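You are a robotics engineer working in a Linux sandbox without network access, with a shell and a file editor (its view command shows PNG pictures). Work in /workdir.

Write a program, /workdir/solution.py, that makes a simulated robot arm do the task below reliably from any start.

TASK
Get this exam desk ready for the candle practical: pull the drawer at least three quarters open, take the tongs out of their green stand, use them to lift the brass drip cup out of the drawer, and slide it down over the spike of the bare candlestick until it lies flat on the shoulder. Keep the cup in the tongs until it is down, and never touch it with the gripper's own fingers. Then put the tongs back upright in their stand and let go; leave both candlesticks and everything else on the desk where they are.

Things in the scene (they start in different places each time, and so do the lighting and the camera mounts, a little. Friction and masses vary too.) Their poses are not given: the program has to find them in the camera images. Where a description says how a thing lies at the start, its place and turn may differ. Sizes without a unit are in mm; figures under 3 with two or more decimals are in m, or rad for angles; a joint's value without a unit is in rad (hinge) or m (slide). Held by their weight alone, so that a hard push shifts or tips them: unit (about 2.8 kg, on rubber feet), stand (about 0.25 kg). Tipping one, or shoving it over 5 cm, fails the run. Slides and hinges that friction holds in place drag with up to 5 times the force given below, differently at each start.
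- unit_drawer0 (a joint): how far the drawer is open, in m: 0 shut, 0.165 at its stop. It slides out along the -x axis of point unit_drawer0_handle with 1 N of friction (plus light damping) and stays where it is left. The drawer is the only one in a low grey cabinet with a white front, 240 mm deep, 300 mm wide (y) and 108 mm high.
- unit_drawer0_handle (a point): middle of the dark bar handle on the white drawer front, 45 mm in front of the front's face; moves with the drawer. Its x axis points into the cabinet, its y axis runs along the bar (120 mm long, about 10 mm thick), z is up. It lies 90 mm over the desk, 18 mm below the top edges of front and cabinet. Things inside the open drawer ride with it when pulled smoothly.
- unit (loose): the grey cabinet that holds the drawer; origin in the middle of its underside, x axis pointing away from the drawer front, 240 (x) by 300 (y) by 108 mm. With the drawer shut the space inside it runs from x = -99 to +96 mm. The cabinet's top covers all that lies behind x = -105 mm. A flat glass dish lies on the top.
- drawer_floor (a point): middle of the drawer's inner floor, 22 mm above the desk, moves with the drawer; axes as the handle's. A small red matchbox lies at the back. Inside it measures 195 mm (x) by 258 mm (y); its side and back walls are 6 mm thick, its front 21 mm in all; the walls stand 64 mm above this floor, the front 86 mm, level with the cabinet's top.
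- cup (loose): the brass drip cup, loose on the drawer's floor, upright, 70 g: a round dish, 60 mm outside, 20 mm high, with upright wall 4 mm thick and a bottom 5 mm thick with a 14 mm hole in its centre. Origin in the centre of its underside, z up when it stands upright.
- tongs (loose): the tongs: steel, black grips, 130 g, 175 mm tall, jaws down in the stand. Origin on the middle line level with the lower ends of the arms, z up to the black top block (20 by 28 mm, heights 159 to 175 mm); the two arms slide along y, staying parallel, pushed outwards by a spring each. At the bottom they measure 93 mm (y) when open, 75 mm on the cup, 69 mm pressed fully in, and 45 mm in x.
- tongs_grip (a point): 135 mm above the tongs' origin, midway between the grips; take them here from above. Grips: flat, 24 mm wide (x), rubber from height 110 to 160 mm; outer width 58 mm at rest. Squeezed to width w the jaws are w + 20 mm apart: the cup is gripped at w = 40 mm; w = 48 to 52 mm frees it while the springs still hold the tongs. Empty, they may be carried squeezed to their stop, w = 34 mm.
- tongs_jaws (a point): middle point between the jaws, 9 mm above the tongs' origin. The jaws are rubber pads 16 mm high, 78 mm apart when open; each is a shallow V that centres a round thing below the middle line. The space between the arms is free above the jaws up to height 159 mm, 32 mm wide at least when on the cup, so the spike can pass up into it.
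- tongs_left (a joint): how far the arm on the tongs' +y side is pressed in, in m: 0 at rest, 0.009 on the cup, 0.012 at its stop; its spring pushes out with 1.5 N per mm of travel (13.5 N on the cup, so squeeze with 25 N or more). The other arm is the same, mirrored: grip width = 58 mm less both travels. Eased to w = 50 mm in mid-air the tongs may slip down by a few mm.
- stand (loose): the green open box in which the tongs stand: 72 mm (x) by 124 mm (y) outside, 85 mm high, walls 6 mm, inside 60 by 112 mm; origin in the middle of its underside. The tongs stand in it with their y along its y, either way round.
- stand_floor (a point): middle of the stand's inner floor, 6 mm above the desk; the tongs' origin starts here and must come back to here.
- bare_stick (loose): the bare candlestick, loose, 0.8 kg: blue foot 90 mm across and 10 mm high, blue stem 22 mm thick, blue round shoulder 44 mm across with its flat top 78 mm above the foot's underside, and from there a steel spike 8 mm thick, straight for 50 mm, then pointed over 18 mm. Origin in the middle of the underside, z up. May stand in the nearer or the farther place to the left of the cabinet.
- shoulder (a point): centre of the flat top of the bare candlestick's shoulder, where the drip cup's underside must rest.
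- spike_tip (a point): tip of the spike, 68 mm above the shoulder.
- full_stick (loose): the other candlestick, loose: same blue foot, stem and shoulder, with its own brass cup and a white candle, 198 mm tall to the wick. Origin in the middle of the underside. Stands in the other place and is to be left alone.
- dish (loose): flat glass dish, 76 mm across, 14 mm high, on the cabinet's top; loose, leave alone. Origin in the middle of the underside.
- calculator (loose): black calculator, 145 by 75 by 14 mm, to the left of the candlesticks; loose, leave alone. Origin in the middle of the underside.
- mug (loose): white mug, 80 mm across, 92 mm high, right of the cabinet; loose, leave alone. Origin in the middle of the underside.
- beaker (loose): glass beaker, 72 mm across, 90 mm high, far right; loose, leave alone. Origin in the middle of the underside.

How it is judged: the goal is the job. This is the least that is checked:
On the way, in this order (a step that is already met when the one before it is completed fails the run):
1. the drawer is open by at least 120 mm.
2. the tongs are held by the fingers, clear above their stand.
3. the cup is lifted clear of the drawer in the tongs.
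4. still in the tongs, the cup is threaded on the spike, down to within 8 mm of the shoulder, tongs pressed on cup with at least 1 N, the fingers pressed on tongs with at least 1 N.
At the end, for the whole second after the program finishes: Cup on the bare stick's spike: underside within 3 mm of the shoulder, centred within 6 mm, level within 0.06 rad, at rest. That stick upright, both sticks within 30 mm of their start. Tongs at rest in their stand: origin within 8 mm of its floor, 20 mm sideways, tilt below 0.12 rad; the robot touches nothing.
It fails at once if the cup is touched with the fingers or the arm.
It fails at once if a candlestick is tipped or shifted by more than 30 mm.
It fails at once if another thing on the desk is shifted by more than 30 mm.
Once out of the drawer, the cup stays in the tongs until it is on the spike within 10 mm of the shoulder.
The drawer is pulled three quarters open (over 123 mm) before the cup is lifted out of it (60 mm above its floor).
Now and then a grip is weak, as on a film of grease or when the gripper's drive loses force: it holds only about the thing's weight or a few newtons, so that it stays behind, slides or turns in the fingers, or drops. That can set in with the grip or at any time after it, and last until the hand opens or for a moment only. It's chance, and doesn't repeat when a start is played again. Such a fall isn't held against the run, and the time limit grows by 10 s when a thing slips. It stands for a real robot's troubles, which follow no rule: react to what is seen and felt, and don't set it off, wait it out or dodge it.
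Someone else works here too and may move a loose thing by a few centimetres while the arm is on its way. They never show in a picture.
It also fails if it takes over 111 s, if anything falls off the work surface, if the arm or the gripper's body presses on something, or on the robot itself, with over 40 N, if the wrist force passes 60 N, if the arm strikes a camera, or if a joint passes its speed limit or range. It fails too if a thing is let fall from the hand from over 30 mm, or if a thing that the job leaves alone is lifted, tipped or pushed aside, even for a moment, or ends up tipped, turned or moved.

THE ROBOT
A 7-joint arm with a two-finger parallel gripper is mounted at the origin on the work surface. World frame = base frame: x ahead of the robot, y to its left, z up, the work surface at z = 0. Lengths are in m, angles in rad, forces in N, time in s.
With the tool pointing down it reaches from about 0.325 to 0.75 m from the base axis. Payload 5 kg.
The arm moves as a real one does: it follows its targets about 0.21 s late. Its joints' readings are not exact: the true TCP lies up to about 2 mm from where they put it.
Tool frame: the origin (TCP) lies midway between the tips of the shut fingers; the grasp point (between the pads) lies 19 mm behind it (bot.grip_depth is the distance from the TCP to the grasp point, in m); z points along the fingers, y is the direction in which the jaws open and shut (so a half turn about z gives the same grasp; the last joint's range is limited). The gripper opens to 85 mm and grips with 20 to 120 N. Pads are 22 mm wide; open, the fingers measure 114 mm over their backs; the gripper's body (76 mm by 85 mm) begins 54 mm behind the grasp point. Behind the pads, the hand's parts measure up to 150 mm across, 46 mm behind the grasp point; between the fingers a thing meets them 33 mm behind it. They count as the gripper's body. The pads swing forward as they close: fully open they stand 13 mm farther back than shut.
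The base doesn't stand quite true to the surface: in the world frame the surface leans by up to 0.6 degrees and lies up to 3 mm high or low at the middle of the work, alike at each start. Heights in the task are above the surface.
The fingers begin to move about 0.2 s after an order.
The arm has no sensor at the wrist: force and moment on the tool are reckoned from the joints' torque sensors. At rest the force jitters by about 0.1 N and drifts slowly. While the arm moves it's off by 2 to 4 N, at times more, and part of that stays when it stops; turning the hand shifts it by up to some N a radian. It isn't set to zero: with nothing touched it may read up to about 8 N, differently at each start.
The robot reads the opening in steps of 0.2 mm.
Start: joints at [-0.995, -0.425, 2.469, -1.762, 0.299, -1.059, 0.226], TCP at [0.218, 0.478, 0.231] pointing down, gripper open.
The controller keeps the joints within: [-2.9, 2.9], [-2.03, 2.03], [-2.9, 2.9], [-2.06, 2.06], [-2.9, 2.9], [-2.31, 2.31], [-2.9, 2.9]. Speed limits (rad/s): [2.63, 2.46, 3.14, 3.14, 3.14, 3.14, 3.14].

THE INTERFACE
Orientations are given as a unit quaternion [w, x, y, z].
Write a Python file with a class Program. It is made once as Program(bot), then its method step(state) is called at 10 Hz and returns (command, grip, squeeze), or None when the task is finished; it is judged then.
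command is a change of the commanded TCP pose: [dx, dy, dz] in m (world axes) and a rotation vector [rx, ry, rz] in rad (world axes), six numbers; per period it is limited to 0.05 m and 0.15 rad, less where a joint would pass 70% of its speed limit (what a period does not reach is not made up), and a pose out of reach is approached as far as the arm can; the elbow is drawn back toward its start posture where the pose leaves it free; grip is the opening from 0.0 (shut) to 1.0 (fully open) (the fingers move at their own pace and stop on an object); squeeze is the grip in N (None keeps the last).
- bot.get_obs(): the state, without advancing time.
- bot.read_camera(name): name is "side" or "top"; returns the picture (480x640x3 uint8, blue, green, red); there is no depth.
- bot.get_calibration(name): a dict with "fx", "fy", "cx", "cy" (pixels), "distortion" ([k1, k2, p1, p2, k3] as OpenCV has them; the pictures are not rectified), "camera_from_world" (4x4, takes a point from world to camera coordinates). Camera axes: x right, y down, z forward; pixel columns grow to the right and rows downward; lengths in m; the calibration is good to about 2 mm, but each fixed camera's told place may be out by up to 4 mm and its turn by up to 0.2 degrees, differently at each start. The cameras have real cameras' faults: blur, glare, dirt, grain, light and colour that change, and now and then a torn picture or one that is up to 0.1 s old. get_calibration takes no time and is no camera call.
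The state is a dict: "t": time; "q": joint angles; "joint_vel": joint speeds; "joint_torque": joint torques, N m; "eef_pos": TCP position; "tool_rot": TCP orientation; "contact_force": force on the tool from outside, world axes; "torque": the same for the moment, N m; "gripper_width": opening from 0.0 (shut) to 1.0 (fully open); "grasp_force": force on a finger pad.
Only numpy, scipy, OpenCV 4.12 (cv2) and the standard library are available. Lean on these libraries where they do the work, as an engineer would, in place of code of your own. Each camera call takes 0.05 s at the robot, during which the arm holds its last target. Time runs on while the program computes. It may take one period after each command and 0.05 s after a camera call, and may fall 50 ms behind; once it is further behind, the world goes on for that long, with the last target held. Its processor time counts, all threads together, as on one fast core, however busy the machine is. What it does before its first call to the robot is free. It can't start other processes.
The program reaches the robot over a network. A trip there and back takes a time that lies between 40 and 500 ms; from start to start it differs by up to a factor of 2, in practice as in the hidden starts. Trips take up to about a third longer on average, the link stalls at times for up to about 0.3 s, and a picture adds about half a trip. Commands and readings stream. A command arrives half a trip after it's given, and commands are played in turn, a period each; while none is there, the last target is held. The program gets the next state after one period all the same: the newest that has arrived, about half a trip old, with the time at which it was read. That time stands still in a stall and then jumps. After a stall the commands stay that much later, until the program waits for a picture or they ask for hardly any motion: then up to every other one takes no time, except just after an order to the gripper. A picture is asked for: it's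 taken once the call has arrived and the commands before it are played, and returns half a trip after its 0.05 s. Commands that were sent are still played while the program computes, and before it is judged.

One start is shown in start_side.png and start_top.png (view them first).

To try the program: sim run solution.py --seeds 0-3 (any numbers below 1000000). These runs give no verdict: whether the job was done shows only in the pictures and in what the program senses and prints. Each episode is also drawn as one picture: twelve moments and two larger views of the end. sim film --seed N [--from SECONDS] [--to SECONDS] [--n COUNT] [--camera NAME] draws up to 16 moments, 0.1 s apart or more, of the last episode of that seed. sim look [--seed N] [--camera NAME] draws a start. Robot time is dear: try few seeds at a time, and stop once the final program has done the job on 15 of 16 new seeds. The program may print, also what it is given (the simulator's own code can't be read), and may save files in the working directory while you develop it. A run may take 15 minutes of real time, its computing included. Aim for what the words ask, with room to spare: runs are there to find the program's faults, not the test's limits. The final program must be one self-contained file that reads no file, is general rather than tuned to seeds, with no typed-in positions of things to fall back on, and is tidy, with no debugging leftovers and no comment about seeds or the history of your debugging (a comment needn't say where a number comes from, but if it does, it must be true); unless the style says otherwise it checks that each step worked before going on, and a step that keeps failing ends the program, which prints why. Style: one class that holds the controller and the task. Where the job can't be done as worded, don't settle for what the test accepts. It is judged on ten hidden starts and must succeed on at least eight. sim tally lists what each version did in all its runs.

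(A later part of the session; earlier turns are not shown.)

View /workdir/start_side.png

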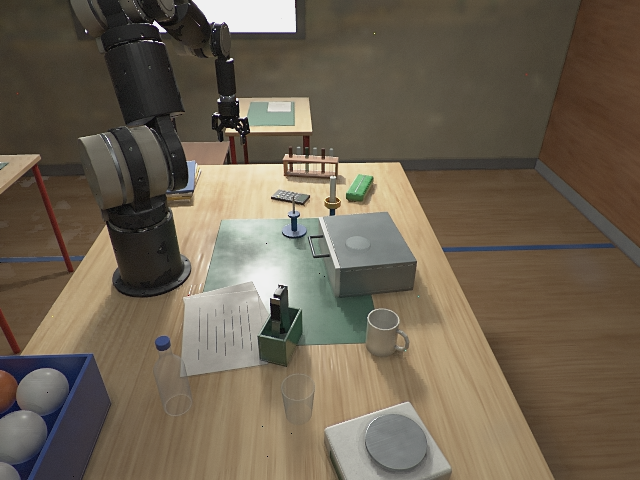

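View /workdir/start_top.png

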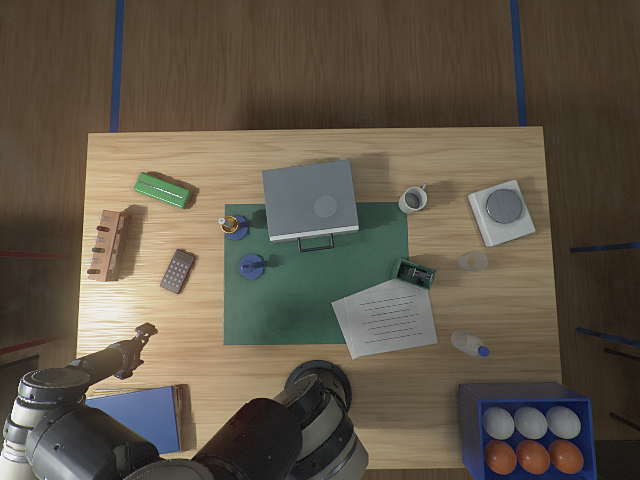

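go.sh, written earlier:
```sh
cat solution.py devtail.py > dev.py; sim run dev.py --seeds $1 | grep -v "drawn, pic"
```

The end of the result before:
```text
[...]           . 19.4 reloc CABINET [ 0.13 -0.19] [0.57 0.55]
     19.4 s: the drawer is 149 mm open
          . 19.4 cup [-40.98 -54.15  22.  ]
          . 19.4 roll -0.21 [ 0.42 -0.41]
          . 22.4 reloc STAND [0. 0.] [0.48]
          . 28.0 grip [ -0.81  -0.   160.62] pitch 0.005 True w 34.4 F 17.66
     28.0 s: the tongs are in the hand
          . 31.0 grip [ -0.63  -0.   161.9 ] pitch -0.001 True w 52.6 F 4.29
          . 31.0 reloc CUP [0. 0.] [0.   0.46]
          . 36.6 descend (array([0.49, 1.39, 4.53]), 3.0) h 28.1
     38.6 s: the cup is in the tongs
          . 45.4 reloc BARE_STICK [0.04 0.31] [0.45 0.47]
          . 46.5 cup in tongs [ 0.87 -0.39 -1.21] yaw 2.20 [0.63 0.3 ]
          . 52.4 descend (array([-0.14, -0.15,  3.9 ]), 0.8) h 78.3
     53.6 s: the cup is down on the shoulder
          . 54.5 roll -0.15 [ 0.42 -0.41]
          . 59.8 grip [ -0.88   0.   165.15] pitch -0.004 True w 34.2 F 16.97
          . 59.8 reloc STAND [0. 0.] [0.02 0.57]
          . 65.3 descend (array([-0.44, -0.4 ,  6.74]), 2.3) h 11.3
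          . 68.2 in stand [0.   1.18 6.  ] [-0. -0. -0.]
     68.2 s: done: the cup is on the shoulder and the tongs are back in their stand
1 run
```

```bash
cd /workdir && wc solution.py && sed -n 1,420p solution.py
```

```bash
cd /workdir && sed -n 421,1000p solution.py
```

```bash
cd /workdir && cat devtail.py go.sh t9.py; sim tally
```

```text
 1025  6154 51111 solution.py
"""Candle practical: open the drawer, thread the drip cup on the spike with the tongs, put them back.

Things are located by fitting wire models of them to the edges in both cameras' pictures, after the
cameras have been aligned with the robot's own hand and base. Poses are 4x4 matrices.
"""
import cv2
import numpy as np
from scipy.optimize import least_squares
from scipy.spatial.transform import Rotation

cv2.setNumThreads(1)

MM = 1e-3
PERIOD = 0.1
CAMERAS = ("top", "side")
MAX_SETBACKS = 3            # per step of the task

# Finger openings and force. The fingers close slowly, to the tongs' stop and no further.
OPEN, TOUCHING, EASED, PRESSED = 0.085, 0.060, 0.0525, 0.034
SQUEEZE = 26
CLOSING_SPEED = 0.03
# The grip is so high that the tongs' arms end between the pads, clear of the knuckles.
GRIP_HEIGHT = 0.160
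# The hand leans outward on the tongs: upright, it cannot come nearer the base than about 0.47 m.
GRIP_LEAN = 0.2

DESK = np.array([-1.2e-3, 5.5e-3, -9.5e-3])    # the desk's height is DESK . (1, x, y)
STAND_FLOOR, DRAWER_FLOOR, SHOULDER, CABINET_TOP, SPIKE_TIP = 0.006, 0.022, 0.078, 0.108, 0.146
OVER_CABINET, OVER_CANDLE = 0.14, 0.215        # heights of the jaws on the way
DRAWER_AJAR, DRAWER_ENOUGH, DRAWER_OPEN = 0.055, 0.132, 0.150

# How far a fit may stray from its start: standard deviations of shift and turn, own axes.
FIXED = (0, 0, 0, 0, 0, 0)
SLIDING = (0.02, 0.02, 0, 0, 0, 0)
SLIDING_AND_TURNING = (0.02, 0.02, 0, 0, 0, 0.1)


# ---------------------------------------------------------------- poses

def pose(position=(0, 0, 0), rotvec=(0, 0, 0)):
    matrix = np.eye(4)
    matrix[:3, :3] = cv2.Rodrigues(np.array(rotvec, float))[0]
    matrix[:3, 3] = position
    return matrix


inverse = np.linalg.inv


def up(height):
    return pose((0, 0, height))


def turn(x=0.0, y=0.0, z=0.0):
    return pose(rotvec=(x, y, z))


def apply(matrix, points):
    return points @ matrix[:3, :3].T + matrix[:3, 3]


def rotvec_of(matrix):
    return Rotation.from_matrix(matrix[:3, :3]).as_rotvec()


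def yaw_of(matrix):
    return np.arctan2(matrix[1, 0], matrix[0, 0])


def apart(a, b):
    """Horizontal distance between two poses."""
    return np.linalg.norm(a[:2, 3] - b[:2, 3])


def level(place, height=0.0, yaw=None):
    """The pose that stands upright at a height over the desk, above or below a given one."""
    x, y = place[:2, 3]
    flat = pose((x, y, DESK @ (1, x, y) + height), (DESK[2], -DESK[1], 0))
    return flat @ turn(z=yaw_of(place) if yaw is None else yaw)


def tipped(tongs, roll):
    """Standing tongs tipped sideways over the end of one arm."""
    return tongs @ up(0.043 * abs(roll)) @ turn(x=roll)


def height_of(place):
    return place[2, 3] - level(place)[2, 3]


# ---------------------------------------------------------------- the arm

JOINT_AXES = np.array([(0, 0, 1), (0, 1, 0), (0, 0, 1), (0, -1, 0), (0, 0, 1), (0, -1, 0), (0, 0, 1)])
LINKS = np.array([(0, 0, 0.3626), (0, 0.1105, 0.4212), (0, 0, 0), (0, -0.0957, 0.3402), (0, 0, 0),
                  (0, -0.0692, 0.3729), (0, 0, 0)])
JOINT_LIMITS = np.array([2.9, 2.03, 2.9, 2.06, 2.9, 2.31, 2.9])
SWIVEL, SWIVEL_ANGLE = 2, 2.2   # the spare joint, and about where the controller takes it near a limit
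FLANGE = np.array([0, 0, -0.16])    # the point of the tool about which moments are given
# The arm's bulk as capsules: link, two ends, radius.
BULK = [(1, (0, -0.10, -0.42), (0, 0, -0.42), 0.105), (1, (0, 0, -0.42), (0, 0, 0), 0.09),
        (3, (0, 0.08, -0.34), (0, 0, -0.34), 0.105), (3, (0, 0, -0.34), (0, 0, 0), 0.07),
        (5, (0, 0.13, -0.373), (0, 0.03, -0.373), 0.072), (5, (0, 0, -0.373), (0, 0, -0.09), 0.045),
        (6, (0, -0.045, -0.06), (0, 0.045, -0.06), 0.028), (6, (0, -0.03, -0.02), (0, 0.03, -0.02), 0.016)]


def arm_frames(q):
    """The frame at the end of each link; the last one is the tool's."""
    frames = [np.eye(4)]
    for axis, angle, link in zip(JOINT_AXES, q, LINKS):
        frames.append(frames[-1] @ pose(rotvec=axis * angle) @ pose(link))
    return frames[1:-1] + [frames[-1] @ turn(z=np.pi)]


def solve_arm(tool):
    """Joint angles for a downward tool pose, and their room to the limits (negative: out of reach)."""
    def error(free):
        offset = inverse(tool) @ arm_frames(np.insert(free, SWIVEL, SWIVEL_ANGLE))[-1]
        return np.r_[offset[:3, 3], 0.3 * rotvec_of(offset)]

    bearing = np.arctan2(tool[1, 3], tool[0, 3])
    guess = (bearing - 2.2, -0.7, -1.5, 0.5, -1.2, bearing - np.angle(np.exp(1j * (yaw_of(tool) - 1))) - 1)
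    fit = least_squares(error, guess, method="lm", max_nfev=80, xtol=1e-3)
    q = np.insert(fit.x, SWIVEL, SWIVEL_ANGLE)
    short_of_stretched = -q[3] - 0.5
    return q, min(*(JOINT_LIMITS - np.abs(q)), short_of_stretched) if fit.cost < 1e-6 else -1.0


def pointing_down(lean=0.0):
    """Tool orientation with the jaws along y and the wrist leaning toward +x."""
    return turn(y=lean) @ turn(x=np.pi)


def pad_frame(width):
    """Middle of the pads in the tool frame; they swing back as the fingers open."""
    return up(-0.0187 - 0.057 * (0.9945 - np.sqrt(1 - ((width / 2 - 0.006) / 0.057) ** 2)))


# ---------------------------------------------------------------- shapes

def shape(boxes=(), cylinders=(), paths=(), screens=()):
    """A solid from its parts in mm.

    Boxes (x0, x1, y0, y1, z0, z1) and upright cylinders (radius, z0, z1) have edges and hide things;
    paths are edges only, and screens are boxes that only hide things.
    """
    lines = [line for path in paths for line in zip(path, path[1:])]
    for x0, x1, y0, y1, z0, z1 in boxes:
        corners = [(x0, y0), (x1, y0), (x1, y1), (x0, y1)]
        for a, b in zip(corners, corners[1:] + corners[:1]):
            lines += [((*a, z0), (*b, z0)), ((*a, z1), (*b, z1)), ((*a, z0), (*a, z1))]
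    return {"boxes": np.reshape([*boxes, *screens], (-1, 6)) * MM,
            "cylinders": np.reshape(cylinders, (-1, 3)) * MM, "lines": np.reshape(lines, (-1, 2, 3)) * MM}


def tongs_shape(width, ends_only=False):
    """The tongs squeezed to a grip width; without their long edges, a slip along them shows better."""
    def both_paths(*paths):
        return [[(x, side * (width / 2 / MM + y), z) for x, y, z in path] for path in paths for side in (-1, 1)]

    def both_boxes(*boxes):
        return [(x0, x1, *sorted(side * (width / 2 / MM + y) for y in (y0, y1)), z0, z1)
                for x0, x1, y0, y1, z0, z1 in boxes for side in (-1, 1)]

    jaw = [(10, 12, 1), (21.5, 6.5, 1), (21.5, 4, 17), (10, 9, 17)]
    paths = both_paths(jaw, np.multiply(jaw, (-1, 1, 1)), [(-12, 0, 110), (12, 0, 110)],
                       [(-10, 17, 8), (-10, 17, 0), (10, 17, 0), (10, 17, 8)])
    screens = both_boxes((-9.5, 9.5, 14, 16, 0, 32), (-9.5, 9.5, 11, 13, 28, 57), (-9.5, 9.5, 5, 7, 53, 82),
                         (-9.5, 9.5, -1, 1, 78, 109), (-18, 18, 8.5, 10, 2, 16))
    if ends_only:
        return shape(paths=paths, screens=screens)
    paths += both_paths(*[[(x, 17, 8), (x, 17, 26), (x, -1, 108)] for x in (-10, 10)], [(-12, 0, 160), (12, 0, 160)])
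    return shape(both_boxes((-12, 12, -5, 0, 110, 175)) + [(-10, 10, -14, 14, 159, 175)], (), paths, screens)


BODY = [(-105, 120, -150, 150, 0, 108)]
FRONT = [(-120, -105, -150, 150, 4, 108), (-170, -160, -60, 60, 85, 95),
         (-160, -120, -60, -50, 85, 95), (-160, -120, 50, 60, 85, 95)]
WALLS = [(-105, 96, -135, -129, 16, 86), (-105, 96, 129, 135, 16, 86), (-105, -99, -129, 129, 16, 86)]
STICK = [(45, 0, 10), (11, 10, 70), (22, 70, 78)]
CABINET, SHUT_CABINET, DRAWER_FRONT, DRAWER = (shape(b) for b in (BODY, BODY + FRONT, FRONT, FRONT + WALLS))
STAND = shape([(-36, 36, -62, 62, 0, 85)],
              paths=[[(-30, -56, 85), (30, -56, 85), (30, 56, 85), (-30, 56, 85), (-30, -56, 85)]])
BARE_STICK = shape(cylinders=STICK + [(4, 78, 134)])
FULL_STICK = shape(cylinders=STICK + [(30, 78, 98), (10, 98, 190)])
CUP = shape(cylinders=[(29, 0, 20)])
LOOSE_TONGS = tongs_shape(0.058)
ROBOT_BASE = shape(cylinders=[(117, 0, 8), (88, 8, 250)])
# The open hand's outline in the tool frame, as the top camera sees it in the start posture.
HAND = shape(paths=[[(x, y, -60) for x, y in [
    (36, -94), (8.5, -93.5), (-11, -74), (-11, -67), (-7, -61), (-11.5, -55.5), (-13.5, -46.5),
    (-23, -31), (-22, -26), (-12, -24.5), (-5, -7), (-6, 7.5), (-11.5, 26), (-9.5, 42),
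    (-22.5, 56.5), (-22.5, 61), (-10, 70.5), (14.5, 71.5), (34, 46.5), (34, 38.5), (25, 35),
    (27, 24), (32.5, 12.5), (50, 2), (73, -18.5)]]])


def hidden(solid, points, eye):
    """Which points a solid hides from the eye; all in the solid's own frame."""
    ray = eye - points + 1e-9
    skin = 0.5 * MM
    result = np.zeros(len(points), bool)
    for box in solid["boxes"]:
        a, b = (box[::2] + skin - points) / ray, (box[1::2] - skin - points) / ray
        result |= np.minimum(a, b).max(1).clip(0) < np.maximum(a, b).min(1)
    for radius, z0, z1 in solid["cylinders"]:
        a, b = (np.array([[z0 + skin], [z1 - skin]]) - points[:, 2]) / ray[:, 2]
        enter, leave = np.minimum(a, b).clip(0), np.maximum(a, b)
        nearest = -(points[:, :2] * ray[:, :2]).sum(1) / (ray[:, :2] ** 2).sum(1)
        spot = points[:, :2] + np.clip(nearest, enter, leave)[:, None] * ray[:, :2]
        result |= (enter < leave) & (np.linalg.norm(spot, axis=1) < radius - skin)
    return result


def covered(obstacles, points, eye):
    """Which points of the world any of the (solid, pose) obstacles hides from the eye."""
    result = np.zeros(len(points), bool)
    for solid, place in obstacles:
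        result |= hidden(solid, apply(inverse(place), points), apply(inverse(place), eye))
    return result


def contours(solid, eye, spacing):
    """Points on the edges of a solid that the eye can see, and the edges' directions."""
    lines, points, tangents = list(solid["lines"]), [], []
    side = np.array([-eye[1], eye[0]]) / np.hypot(*eye[:2])
    for radius, z0, z1 in solid["cylinders"]:
        lines += [((*(s * side), z0), (*(s * side), z1)) for s in (-radius, radius)]
        angle = np.linspace(0, 2 * np.pi, 4 + 2 * int(np.pi * radius / spacing), endpoint=False)
        for z in (z0, z1):
            points.append(np.c_[radius * np.cos(angle), radius * np.sin(angle), z + 0 * angle])
            tangents.append(np.c_[-np.sin(angle), np.cos(angle), 0 * angle])
    starts, ends = np.array(lines).transpose(1, 0, 2)
    ways = ends - starts
    counts = (np.linalg.norm(np.cross(ways, eye), axis=1) / np.linalg.norm(eye) / spacing).astype(int)
    line = np.repeat(np.arange(len(counts)), counts)
    share = (np.arange(len(line)) - (counts.cumsum() - counts)[line] + 0.5) / counts[line]
    points = np.vstack(points + [starts[line] + share[:, None] * ways[line]])
    tangents = np.vstack(tangents + [ways[line] / np.linalg.norm(ways[line], axis=1, keepdims=True)])
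    seen = ~hidden(solid, points, eye)
    return points[seen], tangents[seen]


# ---------------------------------------------------------------- pictures
# A view is a dict: the camera, its rectified picture, the picture's edges, and what the arm leaves free.

def project(view, points):
    h = apply(view["camera"], points) @ view["K"].T
    return h[..., :2] / h[..., 2:]


def sample(image, pixels):
    return np.atleast_3d(cv2.remap(image, pixels.astype(np.float32), None, cv2.INTER_LINEAR))


def clear_of_arm(view, q):
    """Mask of the pixels that the arm does not cover."""
    frames = arm_frames(q)
    mask = np.full((480, 640), 255, np.uint8)
    for link, a, b, radius in BULK:
        centres = apply(frames[link], np.linspace(a, b, 12))
        radii = radius * view["K"][0, 0] / apply(view["camera"], centres)[:, 2]
        for pixel, size in zip(project(view, centres), radii):
            cv2.circle(mask, (int(pixel[0]), int(pixel[1])), int(size), 0, -1)
    return mask


def shades(picture):
    """Brightness and two colour differences, the noisier ones smoothed more."""
    luma, red, blue = cv2.split(cv2.cvtColor(picture.astype(np.float32), cv2.COLOR_BGR2YCrCb))
    return cv2.merge([cv2.GaussianBlur(luma, (0, 0), 0.5),
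                      1.5 * cv2.GaussianBlur(red, (0, 0), 0.9),
                      1.5 * cv2.GaussianBlur(blue, (0, 0), 0.9)])


def brassiness(picture):
    """How much redder than blue each pixel is; in this, brass stands out from wood as one blob."""
    blue, _, red = cv2.split(cv2.GaussianBlur(picture.astype(np.float32), (0, 0), 0.8))
    return 250 * (red - blue) / (red + blue + 40)


def edge_maps(image):
    """Gradients, their noise level, and edge directions as doubled-angle vectors."""
    gx, gy = (np.atleast_3d(cv2.Scharr(image, -1, *d, scale=1 / 32)) for d in ((1, 0), (0, 1)))
    xx, yy, xy = (np.einsum("ijk,ijk->ij", a, b) for a, b in ((gx, gx), (gy, gy), (gx, gy)))
    noise = 1.0 + 1.5 * float(np.sqrt(np.median(xx[::4, ::4])))
    energy = xx + yy
    scale = energy + 0.5 * cv2.GaussianBlur(energy, (0, 0), 2) + 2 * noise ** 2
    return {"gx": gx, "gy": gy, "noise": noise, "field": cv2.merge([(xx - yy) / scale, 2 * xy / scale])}


def brass_views(views):
    return [dict(view, outline_only=True, **edge_maps(brassiness(view["picture"]))) for view in views]


def visible_edges(view, solid, place, obstacles, spacing=4 * MM):
    """Contour points (own frame) of a placed solid that show in a view, and their pixel normals."""
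    eye = inverse(view["camera"])[:3, 3]
    own_eye = apply(inverse(place), eye)
    points, tangents = contours(solid, own_eye, spacing)
    world = apply(place, points)
    pixels = project(view, world)
    along = project(view, apply(place, points + MM * tangents)) - pixels
    normals = along[:, ::-1] * (1, -1) / np.linalg.norm(along, axis=1, keepdims=True)
    seen = (sample(view["free"], pixels[None]).ravel() > 0) & ~covered(obstacles, world, eye)
    if view.get("outline_only"):
        seen &= ~hidden(solid, points, 2 * points - own_eye)
    return points[seen], normals[seen]


def edge_support(view, pixels, normals):
    """How well the picture's edges run along given ones, for each row of pixels (-1 to 1)."""
    doubled = np.c_[normals[:, 0] ** 2 - normals[:, 1] ** 2, 2 * normals.prod(1)]
    field = sample(view["field"], pixels).reshape(len(pixels), -1)
    return field @ doubled.ravel().astype(np.float32) / (len(normals) + 10)


def edge_offsets(view, pixels, normals, reach):
    """Distance along each normal to the likeliest edge in the picture, and a weight for it."""
    steps = np.arange(-4, 4.01, 0.5)
    path = pixels[:, None] + steps[:, None] * normals[:, None]
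    strength = np.linalg.norm(sample(view["gx"], path) * normals[:, 0, None, None]
                              + sample(view["gy"], path) * normals[:, 1, None, None], axis=2)
    middle = strength[:, 2:-2]
    peaks = (middle >= strength[:, 1:-3]) & (middle > strength[:, 3:-1])
    best = (peaks * np.sqrt(middle) * np.exp(-0.5 * (steps[2:-2] / reach) ** 2)).argmax(1) + 2
    before, peak, after = (strength[np.arange(len(best)), best + k] for k in (-2, 0, 2))
    offset = steps[best] + (0.5 * (before - after) / np.minimum(before - 2 * peak + after, -1e-6)).clip(-0.5, 0.5)
    weight = peaks.any(1) * peak ** 2 / (peak ** 2 + (2 * view["noise"]) ** 2)
    return offset, 2 * weight / (1 + (offset / (0.6 * reach)) ** 2) ** 2


def search(views, solid, starts, span, obstacles=(), step=3 * MM, spacing=6 * MM, keep=1):
    """The best-supported poses among the starts shifted by up to +-span along the first one's axes."""
    axes = [step * np.arange(-round(s / step), round(s / step) + 1) for s in span]
    grid = np.stack(np.meshgrid(*axes), -1).reshape(-1, 3) @ starts[0][:3, :3].T
    scores = np.zeros((len(starts), len(grid)))
    for view in views:
        moved = (grid @ (view["K"] @ view["camera"][:3, :3]).T).astype(np.float32)
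        for row, place in zip(scores, starts):
            points, normals = visible_edges(view, solid, place, obstacles, spacing)
            if len(points):
                h = (apply(view["camera"] @ place, points) @ view["K"].T).astype(np.float32)
                u, v, w = (moved[:, k, None] + h[:, k] for k in range(3))
                row += edge_support(view, cv2.merge([u / w, v / w]), normals)
    found = []
    for _ in range(keep):
        start, cell = np.unravel_index(scores.argmax(), scores.shape)
        found.append(pose(grid[cell]) @ starts[start])
        scores[:, np.linalg.norm(grid - grid[cell], axis=1) < 0.02] = -np.inf
    return found


def refine(views, solid, start, freedom, obstacles=(), aligned=True, spacing=4 * MM):
    """Fit a pose to the pictures' edges. Returns it, and each view's support and pixel offset.

    Each view may be shifted a little against the others, or a lot if the cameras are not aligned yet.
    """
    edges = [(k, view, *visible_edges(view, solid, start, obstacles, spacing)) for k, view in enumerate(views)]
    edges = [edge for edge in edges if len(edge[2])]
    slack = 0.3 if aligned else 2.0
    scale = np.r_[freedom, np.full(2 * len(views), slack)]
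    x, support = np.zeros(len(scale)), np.zeros(len(views))
    if not aligned:
        shifts = np.mgrid[-5:5.1:0.5, -5:5.1:0.5].reshape(2, -1).T
        for k, view, points, normals in edges:
            merit = edge_support(view, project(view, apply(start, points)) + shifts[:, None], normals)
            x[6 + 2 * k:8 + 2 * k] = shifts[np.argmax(merit - 0.003 * (shifts ** 2).sum(1))] / slack
    for reach in (1.5, 1.5, 1.2, 1, 1, 1):
        place = start @ pose(*(x * scale)[:6].reshape(2, 3))
        offsets = (x * scale)[6:].reshape(-1, 2)
        matrix, vector = np.eye(len(x)), -x
        for k, view, points, normals in edges:
            pixels = project(view, apply(place, points))
            jacobian = np.zeros((len(points), len(x)))
            for j in np.flatnonzero(freedom):
                nudged = place @ pose(*(1e-4 * np.eye(6)[j]).reshape(2, 3))
                jacobian[:, j] = ((project(view, apply(nudged, points)) - pixels) * normals).sum(1) / 1e-4
            jacobian[:, 6 + 2 * k:8 + 2 * k] = normals
            jacobian *= scale
            error, weight = edge_offsets(view, pixels + offsets[k], normals, reach)
            matrix += jacobian.T * weight @ jacobian
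            vector = vector + jacobian.T @ (weight * error)
            support[k] = edge_support(view, (pixels + offsets[k])[None], normals)[0]
        x += np.linalg.solve(matrix, vector)
    return place, support, offsets


def best_of(fits):
    return max(fits, key=lambda fit: fit[1].sum())


def turned(place, limit, step):
    """A pose turned about its z axis in steps of up to +-limit, least first."""
    count = round(limit / step)
    return [place @ turn(z=k * step) for k in sorted(range(-count, count + 1), key=abs)]


def detect(views, solid, starts, span, obstacles=(), **grid):
    """Find a thing in a stretch of the desk, with cameras that are not aligned yet."""
    freedom = SLIDING_AND_TURNING if len(starts) > 1 else SLIDING
    return best_of([refine(views, solid, level(place), freedom, obstacles, aligned=False)
                    for place in search(views[:1], solid, starts, span, keep=3, **grid)])


def relocate(views, solid, last, obstacles=()):
    """Where a thing is now that may have been moved a few centimetres, and its support in each view."""
    is_round = len(solid["cylinders"]) > 0
    freedom = SLIDING if is_round else SLIDING_AND_TURNING
    starts = [last] if is_round else turned(last, 0.24, 0.06)
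    spacing = 5 * MM if is_round else 12 * MM
    stayed, *others = [refine(views, solid, start, freedom, obstacles) for start in
                       [last] + search(views, solid, starts, (0.06, 0.06, 0), obstacles, spacing=spacing, keep=2)]
    moved = best_of(others)
    if moved[1].sum() > max(stayed[1].sum() + 0.1, 0.3):
        return moved[:2]
    sure = len(views) > 1 and stayed[1].min() > 0.3 or stayed[1].max() > 0.3 and apart(stayed[0], last) > 4 * MM
    return stayed[0] if sure else last, stayed[1]


def after_slip(views, solid, expected, obstacles):
    """The pose of something in the hand that may have slid down or swung about the grip."""
```

```text
    swung = [expected @ up(GRIP_HEIGHT) @ turn(y=angle) @ up(-GRIP_HEIGHT - 0.014)
             for angle in sorted(np.arange(-0.3, 0.31, 0.015), key=abs)]
    found = search(views, solid, swung, (0, 0, 0.018), obstacles, step=2 * MM, spacing=2 * MM)
    stayed, slipped = (refine(views, solid, start, (2 * MM, MM, 1.5 * MM, 0, 0, 0), obstacles, spacing=2 * MM)
                       for start in [expected] + found)
    return slipped[0] if slipped[1].sum() > stayed[1].sum() + 0.08 * len(views) else expected


def align_cameras(views, fits, heights):
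    """Correct the cameras so that they agree with the robot, the desk and each other.

    The fits are the hand's, the base's, and then those of things on the desk; each one is taken as a
    point at some height on its axis. Returns the cameras, and the shift that each fitted pose needs.
    """
    marks = np.array([apply(fit[0], np.array([0, 0, height])) for fit, height in zip(fits, heights)])
    doubt = np.array([[MM] * 3, [0.3 * MM] * 3] + [[0.05, 0.05, 0.5 * MM]] * (len(fits) - 2))
    sightings = [(i, k, project(views[k], marks[i]) + offsets[k])
                 for i, (_, support, offsets) in enumerate(fits) for k in np.flatnonzero(support > 0.2)]

    def corrected(x):
        cameras = [{"K": view["K"], "camera": pose(2.3 * MM * c[:3], 0.002 * c[3:]) @ view["camera"]}
                   for view, c in zip(views, x[:12].reshape(2, 6))]
        return cameras, x[12:].reshape(-1, 3) * doubt

    def residuals(x):
        cameras, shifts = corrected(x)
        pixels = [project(camera, marks + shifts) for camera in cameras]
        return np.concatenate([x] + [(pixels[k][i] - seen) / 0.25 for i, k, seen in sightings])

    return corrected(least_squares(residuals, np.zeros(12 + marks.size), loss="soft_l1", f_scale=2).x)


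# ---------------------------------------------------------------- the program

class Program:
    """The task is a generator that yields one command per period; a setback is a RuntimeError."""

    def __init__(self, bot):
        self.bot = bot
        self.state = bot.get_obs()
        self.cameras = {}
        for name in CAMERAS:
            c = bot.get_calibration(name)
            K = np.array([[c["fx"], 0, c["cx"]], [0, c["fy"], c["cy"]], [0, 0, 1]])
            maps = cv2.initUndistortRectifyMap(K, np.array(c["distortion"]), None, K, (640, 480), cv2.CV_32FC1)
            self.cameras[name] = {"K": K, "maps": maps, "camera": np.array(c["camera_from_world"])}
        self.target = self.tool()           # the pose commanded so far
        self.width = self.order = OPEN      # the finger opening wanted, and the one ordered so far
        self.cabinet = self.stand = self.stick = self.candle = None
        self.cup = self.tongs = None        # where they rest, if that is known
        self.opened = 0.0
        self.held = None                    # the tongs in the frame of the pads, while they are held
        self.cup_in_tongs = None
        self.sound_grip = self.has_cup = self.cup_placed = False
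        self.lost_at = None                 # where something last left the hand by accident
        self.doubtful = 0                   # readings in a row that tell of a lost load
        self.plan = self.run()

    def step(self, state):
        self.state = state
        try:
            trouble = self.load_trouble()
            command = self.plan.throw(RuntimeError(trouble)) if trouble else next(self.plan)
        except StopIteration:
            return None
        if 0 < self.width < min(self.order, TOUCHING):
            self.order = max(self.width, min(self.order, TOUCHING + 3 * MM) - CLOSING_SPEED * PERIOD)
        else:
            self.order = self.width
        return command, self.order / OPEN, SQUEEZE

    def say(self, text):
        print(f"{self.state['t']:5.1f} s: {text}")

    # ------------------------------------------------------------ feeling

    def tool(self):
        rotvec = Rotation.from_quat(self.state["tool_rot"], scalar_first=True).as_rotvec()
        return pose(self.state["eef_pos"], rotvec)

    def opening(self):
        return self.state["gripper_width"] * OPEN

    def held_tongs(self):
        return self.tool() @ pad_frame(self.opening()) @ self.held

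    def tool_for(self, tongs, width):
        """The tool pose that puts the held tongs at a pose."""
        return tongs @ inverse(pad_frame(width) @ self.held)

    def cup_in_jaws(self):
        return 0.036 < self.opening() < 0.043

    def load_trouble(self):
        """Notice that the tongs or the cup have left their grip."""
        tongs_gone = self.held is not None and self.state["grasp_force"] < 0.6 and self.opening() < 0.0545
        cup_gone = self.has_cup and not self.cup_in_jaws()
        self.doubtful = self.doubtful + 1 if tongs_gone or cup_gone else 0
        if self.doubtful < 2:
            return None
        self.doubtful, self.lost_at = 0, self.held_tongs()
        if self.has_cup:
            self.has_cup, self.cup = False, None
        if tongs_gone:
            self.held = self.tongs = None
        return "the tongs slipped out of the fingers" if tongs_gone else "the cup slipped out of the tongs"

    # ------------------------------------------------------------ moving

    def command(self, goal):
        change = np.r_[goal[:3, 3] - self.target[:3, 3], rotvec_of(goal @ inverse(self.target))]
        self.target = goal
        return change

    def wait(self, seconds, until=lambda: False):
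        end = self.state["t"] + seconds
        while self.state["t"] < end and not until():
            yield np.zeros(6)

    def glide(self, goal, speed=0.35, arc=False):
        """Send a smooth move, straight or in an arc round the base, without waiting for the arm."""
        start = self.target
        a, b, rotvec = start[:3, 3], goal[:3, 3], rotvec_of(goal @ inverse(start))
        length = np.linalg.norm(b - a)
        seconds = max(np.pi / 2 * length / speed, 1.25 * np.linalg.norm(rotvec), 2.6 * length ** 0.5)
        for share in 0.5 - 0.5 * np.cos(np.linspace(0, np.pi, int(seconds / PERIOD) + 2)[1:]):
            between = pose(rotvec=share * rotvec) @ start
            between[:3, 3] = a + share * (b - a)
            if arc:
                radius = (1 - share) * np.hypot(*a[:2]) + share * np.hypot(*b[:2])
                between[:2, 3] *= radius / np.hypot(*between[:2, 3])
            yield self.command(between)

    def settle(self):
        start, calm = self.state["t"], 0
        while calm < 2 and self.state["t"] < start + 2.5:
            before = self.state
            yield np.zeros(6)
            if self.state["t"] > before["t"]:
                there = np.linalg.norm(self.state["eef_pos"] - self.target[:3, 3]) < 1.5 * MM
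                still = np.linalg.norm(self.state["eef_pos"] - before["eef_pos"]) < 0.7 * MM
                calm = calm + 1 if still and (there or self.state["t"] > start + 1.3) else 0

    def move(self, goal, speed=0.35, arc=False):
        """Go to a pose and come to rest there, making up for what a joint limit swallowed."""
        for _ in range(4):
            yield from self.glide(goal, speed, arc)
            yield from self.settle()
            offset = inverse(goal) @ self.tool()
            if np.linalg.norm(offset[:3, 3]) < 2 * MM and (np.abs(rotvec_of(offset)) < (0.01, 0.01, 0.05)).all():
                return
            self.target = self.tool()
        raise RuntimeError("the arm does not get to its goal")

    def descend(self, stages, limit):
        """Go through (goal, speed) stages until something pushes back with a force of `limit`.

        Returns None if the arm got through. Else it ends up where the push was felt, and the change
        of force and moment is returned, with how much further the arm went before it stopped.
        """
        def wrench():
            return np.r_[self.state["contact_force"], self.state["torque"]]

        def commands():
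            for goal, speed in stages:
                start = self.target
                way = goal[:3, 3] - start[:3, 3]
                for share in np.linspace(0, 1, int(np.linalg.norm(way) / speed / PERIOD) + 2)[1:]:
                    yield self.command(pose(share * way) @ start)
            yield from self.wait(1.2, lambda: self.state["eef_pos"][2] < self.target[2, 3] + 0.8 * MM)

        free = wrench()
        for command in commands():
            yield command
            change = wrench() - free
            if change[2] > limit:
                yield self.command(pose(self.state["eef_pos"] - self.target[:3, 3]) @ self.target)
                overrun = 0.0
                for command in self.wait(0.9):
                    yield command
                    overrun = max(overrun, self.target[2, 3] - self.state["eef_pos"][2])
                return change, overrun
            if change[2] < 1:
                free += 0.3 * change
        return None

    def set_width(self, width):
        self.width = width
        while self.order != width:
            yield np.zeros(6)
        yield from self.wait(1.0, lambda: abs(self.opening() - width) < MM)

    def rise(self, height, speed=0.25):
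        """Go straight up until the jaws, or the bare fingers, are at a height."""
        lowest = self.target if self.held is None else self.target @ pad_frame(self.width) @ self.held
        if height > height_of(lowest):
            yield from self.glide(up(height - height_of(lowest)) @ self.target, speed)

    def first_in_reach(self, options, tool_poses, room=0.05):
        """The first option whose tool poses the arm can take, or else the one that comes nearest."""
        rooms = []
        for option in options:
            rooms.append(min(solve_arm(tool)[1] for tool in tool_poses(option)))
            if rooms[-1] > room:
                break
        return options[int(np.argmax(rooms))]

    # ------------------------------------------------------------ seeing

    def look(self, *names):
        pictures = {name: self.bot.read_camera(name) for name in names or CAMERAS}
        self.state = self.bot.get_obs()
        views = []
        for name, raw in pictures.items():
            camera = self.cameras[name]
            picture = cv2.remap(raw, *camera["maps"], cv2.INTER_CUBIC)
            views.append(dict(camera, picture=picture, free=clear_of_arm(camera, self.state["q"]),
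                              **edge_maps(shades(picture))))
        return views

    def look_from_aside(self, spot):
        """Take the arm to where it hides least of a spot from the top camera, and look."""
        top = self.cameras["top"]
        around = apply(spot, np.mgrid[-1:2, -1:2, 0:1].reshape(3, -1).T * (0.04, 0.07, 0))

        def in_view(lookout):
            free = clear_of_arm(top, solve_arm(lookout)[0])
            return np.count_nonzero(sample(free, project(top, around)[None]))

        right, left = (pose(p) @ pointing_down(GRIP_LEAN) for p in ((0.42, -0.28, 0.29), (0.38, 0.33, 0.37)))
        lookout = max((right, left), key=in_view)
        if lookout is left or self.target[1, 3] > 0.2:
            yield from self.rise(OVER_CANDLE + 0.01)
        yield from self.move(lookout, 0.45, arc=True)
        return self.look()

    def drawer(self):
        return self.cabinet @ pose((-self.opened, 0, 0))

    def furniture(self):
        return [(CABINET, self.cabinet), (DRAWER, self.drawer()), (FULL_STICK, self.candle)]

    def load(self):
        """What the hand holds, as obstacles."""
        return [] if self.held is None else [(tongs_shape(self.opening()), self.held_tongs())]

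    def surface_under(self, place):
        """The height of what a thing at this place would stand on."""
        def over(frame, x0, x1, half_width):
            x, y, _ = apply(inverse(frame), place[:3, 3])
            return x0 < x < x1 and abs(y) < half_width

        for height, frame, *extent in ((CABINET_TOP, self.cabinet, -0.105, 0.12, 0.15),
                                       (DRAWER_FLOOR, self.drawer(), -0.1, 0.1, 0.13),
                                       (STAND_FLOOR, self.stand, -0.03, 0.03, 0.056),
                                       (SHOULDER, self.stick, -0.006, 0.006, 0.006)):
            if over(frame, *extent):
                return height
        return 0.0

    def hunt(self, views, solid, near, span, yaw_range, obstacles):
        """Find a thing that stands upright on any surface around a place; None if there is none."""
        fits = []
        for height in (0.0, DRAWER_FLOOR, SHOULDER, CABINET_TOP):
            starts = turned(level(near, height), yaw_range, 0.15)
            for start in search(views, solid, starts, (span, span, 0), step=4 * MM, keep=4):
                surface = self.surface_under(start)
                if abs(surface - height) < 0.01 and apart(start, self.candle) > 0.05:
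                    freedom = SLIDING_AND_TURNING if yaw_range else SLIDING
                    fits.append(refine(views, solid, level(start, surface), freedom, obstacles))
        fits = [fit for fit in fits if fit[1].sum() > 0.35]
        return best_of(fits)[0] if fits else None

    def check_grip(self, side_view):
        """Measure how the tongs sit in the fingers; returns whether that is still a sound grip."""
        views, width, obstacles = [side_view], self.opening(), self.furniture()
        tongs = after_slip(views, tongs_shape(width, ends_only=True), self.held_tongs(), obstacles)
        tongs = refine(views, tongs_shape(width), tongs, (2 * MM, 0, MM, 0, 0.01, 0), obstacles)[0]
        self.held = inverse(self.tool() @ pad_frame(width)) @ tongs
        return width < self.width + 3 * MM and self.grip_in_place()

    def grip_in_place(self):
        pads = inverse(pointing_down(GRIP_LEAN) @ self.held)
        return -0.007 < pads[2, 3] - GRIP_HEIGHT < 0.01 and abs(rotvec_of(pads)[1]) < 0.12

    # ------------------------------------------------------------ the task

    def run(self):
        setbacks = {}
        while True:
            if self.cabinet is None:
                stage = self.survey
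            elif self.opened < DRAWER_ENOUGH:
                stage = self.open_drawer
            elif self.held is None and self.cup_placed and self.tongs_put_away():
                self.say("done: the cup is on the shoulder and the tongs are back in their stand")
                return
            elif self.held is None:
                stage = self.take_tongs
            elif self.has_cup:
                stage = self.thread_cup
            elif self.cup_placed or not self.sound_grip:
                stage = self.return_tongs
            else:
                stage = self.take_cup
            try:
                yield from stage()
            except RuntimeError as setback:
                name = stage.__name__.replace("_", " ")
                setbacks[name] = setbacks.get(name, 0) + 1
                self.say(f"{name}: {setback}")
                if setbacks[name] > MAX_SETBACKS:
                    self.say(f"giving up: '{name}' keeps failing")
                    return

    def tongs_put_away(self):
        if self.tongs is None:
            return False
        offset = inverse(self.stand) @ self.tongs
        return apart(self.tongs, self.stand) < 0.016 and np.hypot(*offset[:2, 2]) < 0.08

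    def survey(self):
        yield np.zeros(6)
        views = self.look()
        whole_top = dict(views[0], free=np.ones_like(views[0]["free"]))
        fits = {"hand": refine([whole_top], HAND, self.tool(), FIXED, aligned=False),
                "base": refine(views, ROBOT_BASE, pose(), FIXED, aligned=False),
                "cabinet": detect(views, SHUT_CABINET, turned(pose((0.7, 0.03, 0)), 0.4, 0.05), (0.15, 0.25, 0),
                                  step=6 * MM, spacing=25 * MM),
                "stand": detect(views, STAND, turned(pose((0.42, -0.3, 0)), 0.6, 0.12), (0.18, 0.22, 0),
                                step=5 * MM, spacing=12 * MM)}
        for name, solid in (("bare candlestick", BARE_STICK), ("full candlestick", FULL_STICK)):
            fits[name] = detect(views, solid, [pose((0.52, 0.3, 0))], (0.3, 0.22, 0),
                                [(SHUT_CABINET, fits["cabinet"][0])], step=4 * MM)
        for name, fit in fits.items():
            if fit[1].sum() < 0.35:
                raise RuntimeError(f"the {name} is not to be seen")
        if apart(fits["bare candlestick"][0], fits["full candlestick"][0]) < 0.05:
            raise RuntimeError("the candlesticks cannot be told apart")
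        cameras, shifts = align_cameras(views, list(fits.values()), (-0.06, 0, 0.09, 0.06, 0.04, 0.07))
        for name, camera in zip(CAMERAS, cameras):
            self.cameras[name].update(camera)
        places = [level(pose(shift) @ fit[0]) for shift, fit in zip(shifts, fits.values())]
        self.cabinet, self.stand, self.stick, self.candle = places[2:]
        self.tongs = self.stand @ up(STAND_FLOOR)

    def open_drawer(self):
        """Hook the shut fingers behind the handle, and once the drawer is ajar, behind its front.

        The handle of the open drawer would be too near the base for the arm.
        """
        def fingers(x, z, lean=0.0):
            return self.cabinet @ pose((x, 0, z)) @ pointing_down(lean)

        self.width = 0
        yield from self.rise(0.26)
        yield from self.glide(fingers(-0.14, 0.25), 0.45, arc=True)
        for _ in range(3):
            yield from self.move(fingers(-0.14, 0.128))
            before = self.cabinet
            self.cabinet = relocate(self.look(), CABINET if self.opened else SHUT_CABINET, before)[0]
            if apart(before, self.cabinet) < 3 * MM:
                break
            yield from self.rise(0.15)
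        if self.opened < DRAWER_AJAR - 0.01:
            yield from self.glide(fingers(-0.14 - self.opened, 0.128))
            yield from self.pull(fingers, -0.14 - self.opened, -0.149 - DRAWER_AJAR, 0.077, 0.1)
        ajar = max(self.opened, DRAWER_AJAR)
        yield from self.glide(fingers(-0.087 - ajar, 0.128))
        yield from self.pull(fingers, -0.087 - ajar, -0.095 - DRAWER_OPEN, 0.094, 0.27)
        self.width = OPEN
        yield from self.rise(0.22)
        views = yield from self.look_from_aside(self.cabinet @ pose((-0.04 - DRAWER_OPEN, 0, DRAWER_FLOOR)))
        self.cabinet = relocate(views, CABINET, self.cabinet)[0]
        front = search(views, DRAWER_FRONT, [self.cabinet @ pose((-0.083, 0, 0))], (0.083, 0, 0), step=2 * MM)[0]
        front = refine(views, DRAWER_FRONT, front, (0.02, 0, 0, 0, 0, 0))[0]
        self.opened = max(-(inverse(self.cabinet) @ front)[0, 3], 0.0)
        if self.opened < DRAWER_ENOUGH:
            raise RuntimeError(f"the drawer is only {self.opened / MM:.0f} mm open")
        self.say(f"the drawer is {self.opened / MM:.0f} mm open")
        self.find_cup(views)

    def pull(self, fingers, start, end, height, lean):
        """Dip the fingers to a height, draw them from start to end, and lift them off."""
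        yield from self.glide(fingers(start, height), 0.08)
        yield from self.glide(fingers(end, height, lean), 0.09)
        yield from self.glide(fingers(end + 0.006, height, lean))
        yield from self.glide(fingers(end + 0.006, 0.128, lean))

    def cup_area(self):
        return self.drawer() @ pose((-0.03, 0, DRAWER_FLOOR)) if self.lost_at is None else level(self.lost_at)

    def find_cup(self, views):
        self.cup = self.hunt(brass_views(views), CUP, self.cup_area(), 0.11 if self.lost_at is None else 0.2, 0,
                             self.furniture() + self.load())

    def plan_roll(self, tool_at):
        """Far to the right the first joint runs out of range unless the hand leans sideways."""
        return self.first_in_reach(np.arange(0, -0.28, -0.03), lambda roll: [tool_at(roll)], room=0.015)

    def take_tongs(self):
        def at_grip(roll):
            return self.tongs @ up(GRIP_HEIGHT) @ turn(x=roll) @ pointing_down(GRIP_LEAN) @ inverse(pad_frame(EASED))

        if self.tongs is None:
            yield from self.find_tongs()
        self.width = OPEN
        for _ in range(3):
            roll = self.plan_roll(at_grip)
            yield from self.move(at_grip(roll) @ up(-0.06), arc=True)
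            if self.surface_under(self.tongs) != STAND_FLOOR:
                break
            before, self.stand = self.stand, relocate(self.look("side"), STAND, self.stand)[0]
            self.tongs = self.stand @ inverse(before) @ self.tongs
            if apart(before, self.stand) < 3 * MM:
                break
        yield from self.glide(at_grip(roll), 0.1)
        self.width = TOUCHING - 0.035 * roll
        yield from self.move(at_grip(roll))
        yield from self.set_width(EASED - 0.025 * roll)
        self.held = inverse(up(GRIP_HEIGHT) @ pointing_down(GRIP_LEAN))
        yield from self.glide(up(0.006) @ self.target)
        # Pressed to their stop the tongs swing into line with the pads, so that waits until they are out.
        self.width = 0.042 - 0.035 * roll
        yield from self.glide(pose((0, -0.03 * roll, OVER_CABINET - 0.006)) @ self.target, 0.15)
        self.width = PRESSED
        yield from self.settle()
        yield from self.set_width(PRESSED)
        yield from self.move(self.target)
        self.sound_grip = self.check_grip(*self.look("side"))
        if not self.sound_grip:
            raise RuntimeError("the tongs have slipped in the fingers")
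        self.say("the tongs are in the hand")

    def find_tongs(self):
        """Look for tongs that have left the fingers."""
        yield from self.settle()
        yield from self.set_width(OPEN)
        yield from self.rise(0.33)
        views = yield from self.look_from_aside(level(self.lost_at, 0.1))
        self.stand = relocate(views, STAND, self.stand)[0]
        obstacles = self.furniture() + [(STAND, self.stand)]
        self.tongs = self.hunt(views, LOOSE_TONGS, self.lost_at, 0.09, 0.45, obstacles)
        if self.tongs is None:
            raise RuntimeError("the tongs are nowhere to be seen standing")

    def take_cup(self):
        self.width = PRESSED
        yield from self.rise(OVER_CABINET)
        if self.cup is None:
            self.find_cup((yield from self.look_from_aside(self.cup_area())))
            if self.cup is None:
                raise RuntimeError("the cup is nowhere to be seen")
        jaws = self.plan_jaws(self.cup)
        hover = max(OVER_CABINET, height_of(jaws) + 0.09)
        if self.surface_under(jaws) != DRAWER_FLOOR or self.target[1, 3] > 0.2:
            yield from self.rise(OVER_CANDLE)
            yield from self.glide(self.tool_for(level(jaws, OVER_CANDLE), PRESSED), arc=True)
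        yield from self.glide(self.tool_for(level(jaws, hover), EASED), arc=True)
        self.width = EASED
        yield from self.move(self.target)
        yield from self.set_width(EASED)

        views = self.look()
        self.sound_grip = self.check_grip(views[1])
        if not self.sound_grip:
            raise RuntimeError("the tongs have slipped in the fingers")
        obstacles = self.furniture() + self.load()
        expected = sum(len(visible_edges(view, CUP, self.cup, obstacles)[0]) for view in views)
        cup, support = relocate(brass_views(views), CUP, self.cup, obstacles)
        if apart(cup, self.cup) > 5 * MM or (expected > 40 and support.max() < 0.15):
            self.cup = None
            raise RuntimeError("the cup has been moved")

        jaws = yield from self.straddle(level(self.cup, height_of(self.cup), yaw_of(jaws)))
        yield from self.set_width(PRESSED)
        if not self.cup_in_jaws():
            self.cup, self.sound_grip = None, self.opening() < 0.04
            yield from self.set_width(EASED)
            yield from self.glide(up(0.03) @ self.target)
            raise RuntimeError("the jaws have not closed on the cup")
        self.has_cup = True
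        self.cup_in_tongs = up(-(inverse(jaws) @ self.held_tongs())[2, 3])
        self.say("the cup is in the tongs")

    def straddle(self, jaws):
        """Lower the eased jaws round the cup, to just above what it stands on; returns their place."""
        for _ in range(3):
            yield from self.move(self.tool_for(jaws @ up(0.026), EASED), 0.15)
            contact = yield from self.descend([(self.tool_for(jaws @ up(0.013), EASED), 0.008),
                                               (self.tool_for(jaws @ up(0.003), EASED), 0.012)], 3.5)
            if contact is None:
                return jaws
            push, overrun = contact
            height = (inverse(jaws) @ self.held_tongs())[2, 3]
            on_rim = height > 0.011
            # The contact has pushed the tongs up between the pads, and tells where they are now.
            self.held = self.held @ up(0.02 * on_rim - height + overrun)
            self.sound_grip = self.grip_in_place()
            if not self.sound_grip:
                raise RuntimeError("the tongs have slipped in the fingers")
            if not on_rim:
                yield from self.move(self.tool_for(jaws @ up(0.003), EASED))
                return jaws
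            self.say("a jaw came down on the cup's rim; shifting")
            lever = apply(self.tool(), FLANGE) - self.held_tongs()[:3, 3]
            side = np.sign((push[3:] + np.cross(lever, push[:3])) @ jaws[:3, 0])
            yield from self.glide(self.tool_for(jaws @ up(0.028), EASED))
            jaws = jaws @ pose((0, 0.004 * side, 0))
        self.cup = None
        raise RuntimeError("the jaws do not get round the cup")

    def plan_jaws(self, cup):
        """The tongs' pose round the cup, turned so that the jaws come down clear of everything."""
        footprint = np.array([(x * i, y * j, 0.012) for x, y in ((0.015, 0.05), (0.026, 0.043))
                              for i in (-1, 1) for j in (-1, 1)])
        obstacles = self.furniture() + [(BARE_STICK, self.stick)]
        options = turned(level(cup, height_of(cup), yaw_of(self.cabinet)), 1.6, 0.2)
        clear = [jaws for jaws in options if not covered(obstacles, apply(jaws, footprint), cup[:3, 3] + (0, 0, 9)).any()]
        return self.first_in_reach(clear or options, lambda jaws: [self.tool_for(jaws, EASED)])

    def thread_cup(self):
        def over_spike(height):
            return self.tool_for(level(self.stick, height, yaw) @ inverse(self.cup_in_tongs), 0.04)

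        yaw = self.first_in_reach(
            np.r_[1.5:3.0:0.35, 1.1, 0.7], room=0.1, tool_poses=lambda yaw: [
                self.tool_for(level(self.stick, height, yaw), 0.04) for height in (OVER_CANDLE, SHOULDER)])
        yield from self.rise(OVER_CANDLE, 0.2)
        yield from self.glide(over_spike(OVER_CANDLE), 0.3, arc=True)
        for _ in range(4):
            yield from self.move(over_spike(SPIKE_TIP + 0.022), 0.15)
            before = self.target
            views = self.look()
            tongs, brass = self.held_tongs(), brass_views(views)
            cup = after_slip(brass, CUP, tongs @ self.cup_in_tongs, self.load())
            cup = refine(brass, CUP, cup, (2.5 * MM, 2 * MM, MM, 0, 0, 0), self.load())[0]
            self.cup_in_tongs = inverse(tongs) @ cup
            self.stick = relocate(views, BARE_STICK, self.stick, self.furniture() + self.load() + [(CUP, cup)])[0]
            if apart(before, over_spike(SPIKE_TIP + 0.022)) < 5 * MM:
                break
        yield from self.move(over_spike(SPIKE_TIP + 0.006), 0.08)
        stages = [(SPIKE_TIP - 0.012, 0.012), (SHOULDER + 0.018, 0.035), (SHOULDER + 0.006, 0.015),
                  (SHOULDER - 0.008, 0.005)]
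        contact = yield from self.descend([(over_spike(height), speed) for height, speed in stages], 3)
        gap = height_of(self.held_tongs() @ self.cup_in_tongs) - SHOULDER
        if contact is None or gap > 0.006:
            raise RuntimeError("the cup met no shoulder" if contact is None else "the cup is caught on the spike")
        self.has_cup, self.cup_placed = False, True
        self.lost_at = self.stick
        yield from self.set_width(EASED)
        yield from self.glide(up(0.028) @ self.target, 0.08)
        self.width = PRESSED
        self.say("the cup is down on the shoulder")

    def return_tongs(self):
        def over_floor(height, roll):
            return self.tool_for(tipped(self.stand @ up(STAND_FLOOR), roll) @ up(height), self.width)

        self.width = PRESSED
        yield from self.rise(OVER_CANDLE if self.target[1, 3] > 0.15 else OVER_CABINET)
        for _ in range(3):
            roll = self.plan_roll(lambda roll: over_floor(0, roll))
            if self.target[1, 3] > 0.15:
                yield from self.glide(over_floor(0.19, roll), 0.45, arc=True)
            yield from self.move(over_floor(OVER_CABINET, roll), arc=True)
            views = self.look()
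            self.check_grip(views[1])
            before, self.stand = self.stand, relocate(views, STAND, self.stand, self.load())[0]
            if apart(before, self.stand) < 3 * MM:
                break
        if self.cup_placed:
            self.check_cup(views)
        yield from self.glide(over_floor(0.09, roll), 0.15)
        yield from self.glide(over_floor(0.014, roll), 0.1)
        self.width = EASED
        yield from self.move(over_floor(0.009, roll))
        yield from self.set_width(EASED)
        yield from self.descend([(over_floor(-0.008, roll), 0.008)], 3)
        upright = pose((over_floor(0, 0) - over_floor(0, roll))[:3, 3]) @ self.target
```

```text


import pickle, traceback
np.set_printoptions(precision=2, suppress=True, linewidth=200)
_Base = Program
_P = [None]
def _log(*a): print('      .%5.1f' % _P[0].state['t'], *a)
def _nm(s): return next((k for k, v in globals().items() if v is s), 'tongs')
_rel = relocate
def relocate(views, solid, last, obstacles=()):
    r = _rel(views, solid, last, obstacles); _log('reloc', _nm(solid), (r[0][:2, 3] - last[:2, 3]) / MM, r[1]); return r
class _Bot:
    def __init__(s, bot, owner): s.b = bot; s.o = owner; s.grip_depth = bot.grip_depth
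    def get_obs(s): return s.b.get_obs()
    def get_calibration(s, n): return s.b.get_calibration(n)
    def read_camera(s, n):
        im = s.b.read_camera(n); o = s.o
        o._dump(('shot', n, im, s.b.get_obs(), {k: v for k, v in vars(o).items() if isinstance(v, (np.ndarray, float))}, o.cameras[n]['camera']))
        return im
class Program(_Base):
    def __init__(s, bot):
        cal = {n: bot.get_calibration(n) for n in CAMERAS}; _P[0] = s
        name = 'runs/%d.pkl' % int(abs(cal['top']['camera_from_world'][0][3]) * 1e6)
        print(name); s._f = open(name, 'wb'); s._dump(('cal', cal))
        super().__init__(_Bot(bot, s))
    def _dump(s, x): pickle.dump(x, s._f); s._f.flush()
    def step(s, st):
        try: r = super().step(st)
        except Exception: print(traceback.format_exc()); r = None
        s._dump(('step', st, s.target, s.order))
        return r
    def check_grip(s, v):
        r = super().check_grip(v); p = inverse(s.held) @ inverse(pointing_down(GRIP_LEAN))
        _log('grip', p[:3, 3] / MM, 'pitch %.3f' % rotvec_of(p)[1], r, 'w %.1f F %.2f' % (s.opening() / MM, s.state['grasp_force'])); return r
    def plan_roll(s, t):
        r = super().plan_roll(t); _log('roll %.2f' % r, s.stand[:2, 3]); return r
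    def fit_in_stand(s, v):
        r = super().fit_in_stand(v); o = inverse(s.stand) @ r; _log('in stand', o[:3, 3] / MM, rotvec_of(o)); return r
    def find_cup(s, v):
        super().find_cup(v); _log('cup', None if s.cup is None else apply(inverse(s.drawer()), s.cup[:3, 3]) / MM)
    def descend(s, st, l):
        if s.has_cup: _log('cup in tongs', s.cup_in_tongs[:3, 3] / MM, 'yaw %.2f' % yaw_of(s.target), s.stick[:2, 3])
        r = yield from super().descend(st, l)
        t = s.held_tongs() @ (s.cup_in_tongs if s.has_cup else np.eye(4))
        _log('descend', r and (r[0][:3], round(r[1] / MM, 1).item()), 'h %.1f' % (height_of(t) / MM)); return r
cat solution.py devtail.py > dev.py; sim run dev.py --seeds $1 | grep -v "drawn, pic"
from ev import *
S.GRIP_HEIGHT=.159;NOM=inverse(up(.159)@pointing_down(GRIP_LEAN))
rng=np.random.default_rng(0)
for f in sorted(glob.glob('runs/*')):
    cal,shots,_=load(f)
    if f[5:10] in('49652','40677','41273'): continue
    for k,sh in enumerate(shots):
        if sh[0]=='side' and 'held' in sh[3]:
            w=sh[2]['gripper_width']*OPEN;G=arm_frames(sh[2]['q'])[-1]@pad_frame(w)@NOM
            if sh[2]['eef_pos'][1]>.2 and 'cup_in_tongs' in sh[3]:
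                vs=brass_views([mk(cal,shots[k-1]),mk(cal,sh)]);sol=CUP;G=G@up(-.002)@pose((.001,0,0));ob=[(tongs_shape(w),G)]
            else: vs=[mk(cal,sh)];sol=tongs_shape(w,True);ob=()
            o=[]
            for dz,a in((0,0),(4,0),(7,0),(12,0),(25,0),(0,.04),(5,-.1),(15,.2)):
                E=G@up(.159+dz*MM)@turn(y=a)@up(-.159);r=after_slip(vs,sol,E,ob);e=(inverse(G)@r)[:3,3]*1e3;o.append('%4.0f,%3.0f'%(e[0],e[2]))
            print(f[5:10],'%.0f'%sh[2]['t'],'cup  ' if sol is CUP else 'tongs',' |'.join(o))
version 1, grab.py: 2 runs, on seeds 0-1; peak wrist force 0 N, highest fall 0 mm, largest shift of a thing to be left alone 0 mm
version 2, grab.py: 14 runs, on seeds 2-15; peak wrist force 0 N, highest fall 0 mm, largest shift of a thing to be left alone 0 mm
version 3, survey.py: 1 runs, on seeds 1; peak wrist force 1 N, highest fall 0 mm, largest shift of a thing to be left alone 0 mm
version 4, survey2.py: 1 runs, on seeds 6; peak wrist force 78 N, highest fall 0 mm, largest shift of a thing to be left alone 0 mm
version 5, dev.py: 1 runs, on seeds 1; peak wrist force 14 N, highest fall 0 mm, largest shift of a thing to be left alone 141 mm
version 6, dev.py: 1 runs, on seeds 1; peak wrist force 15 N, highest fall 0 mm, largest shift of a thing to be left alone 148 mm
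version 7, dev.py: 1 runs, on seeds 1; peak wrist force 13 N, highest fall 0 mm, largest shift of a thing to be left alone 148 mm
version 8, dev.py: 1 runs, on seeds 1; peak wrist force 21 N, highest fall 0 mm, largest shift of a thing to be left alone 149 mm
version 9, dev.py: 4 runs, on seeds 2-4,6; peak wrist force 23 N, highest fall 1 mm, largest shift of a thing to be left alone 150 mm
version 10, dev.py: 9 runs, on seeds 2,6-13; peak wrist force 22 N, highest fall 1 mm, largest shift of a thing to be left alone 150 mm
version 11, dev.py: 1 runs, on seeds 10; peak wrist force 12 N, highest fall 1 mm, largest shift of a thing to be left alone 149 mm
The program as it stands hasn't run.
```

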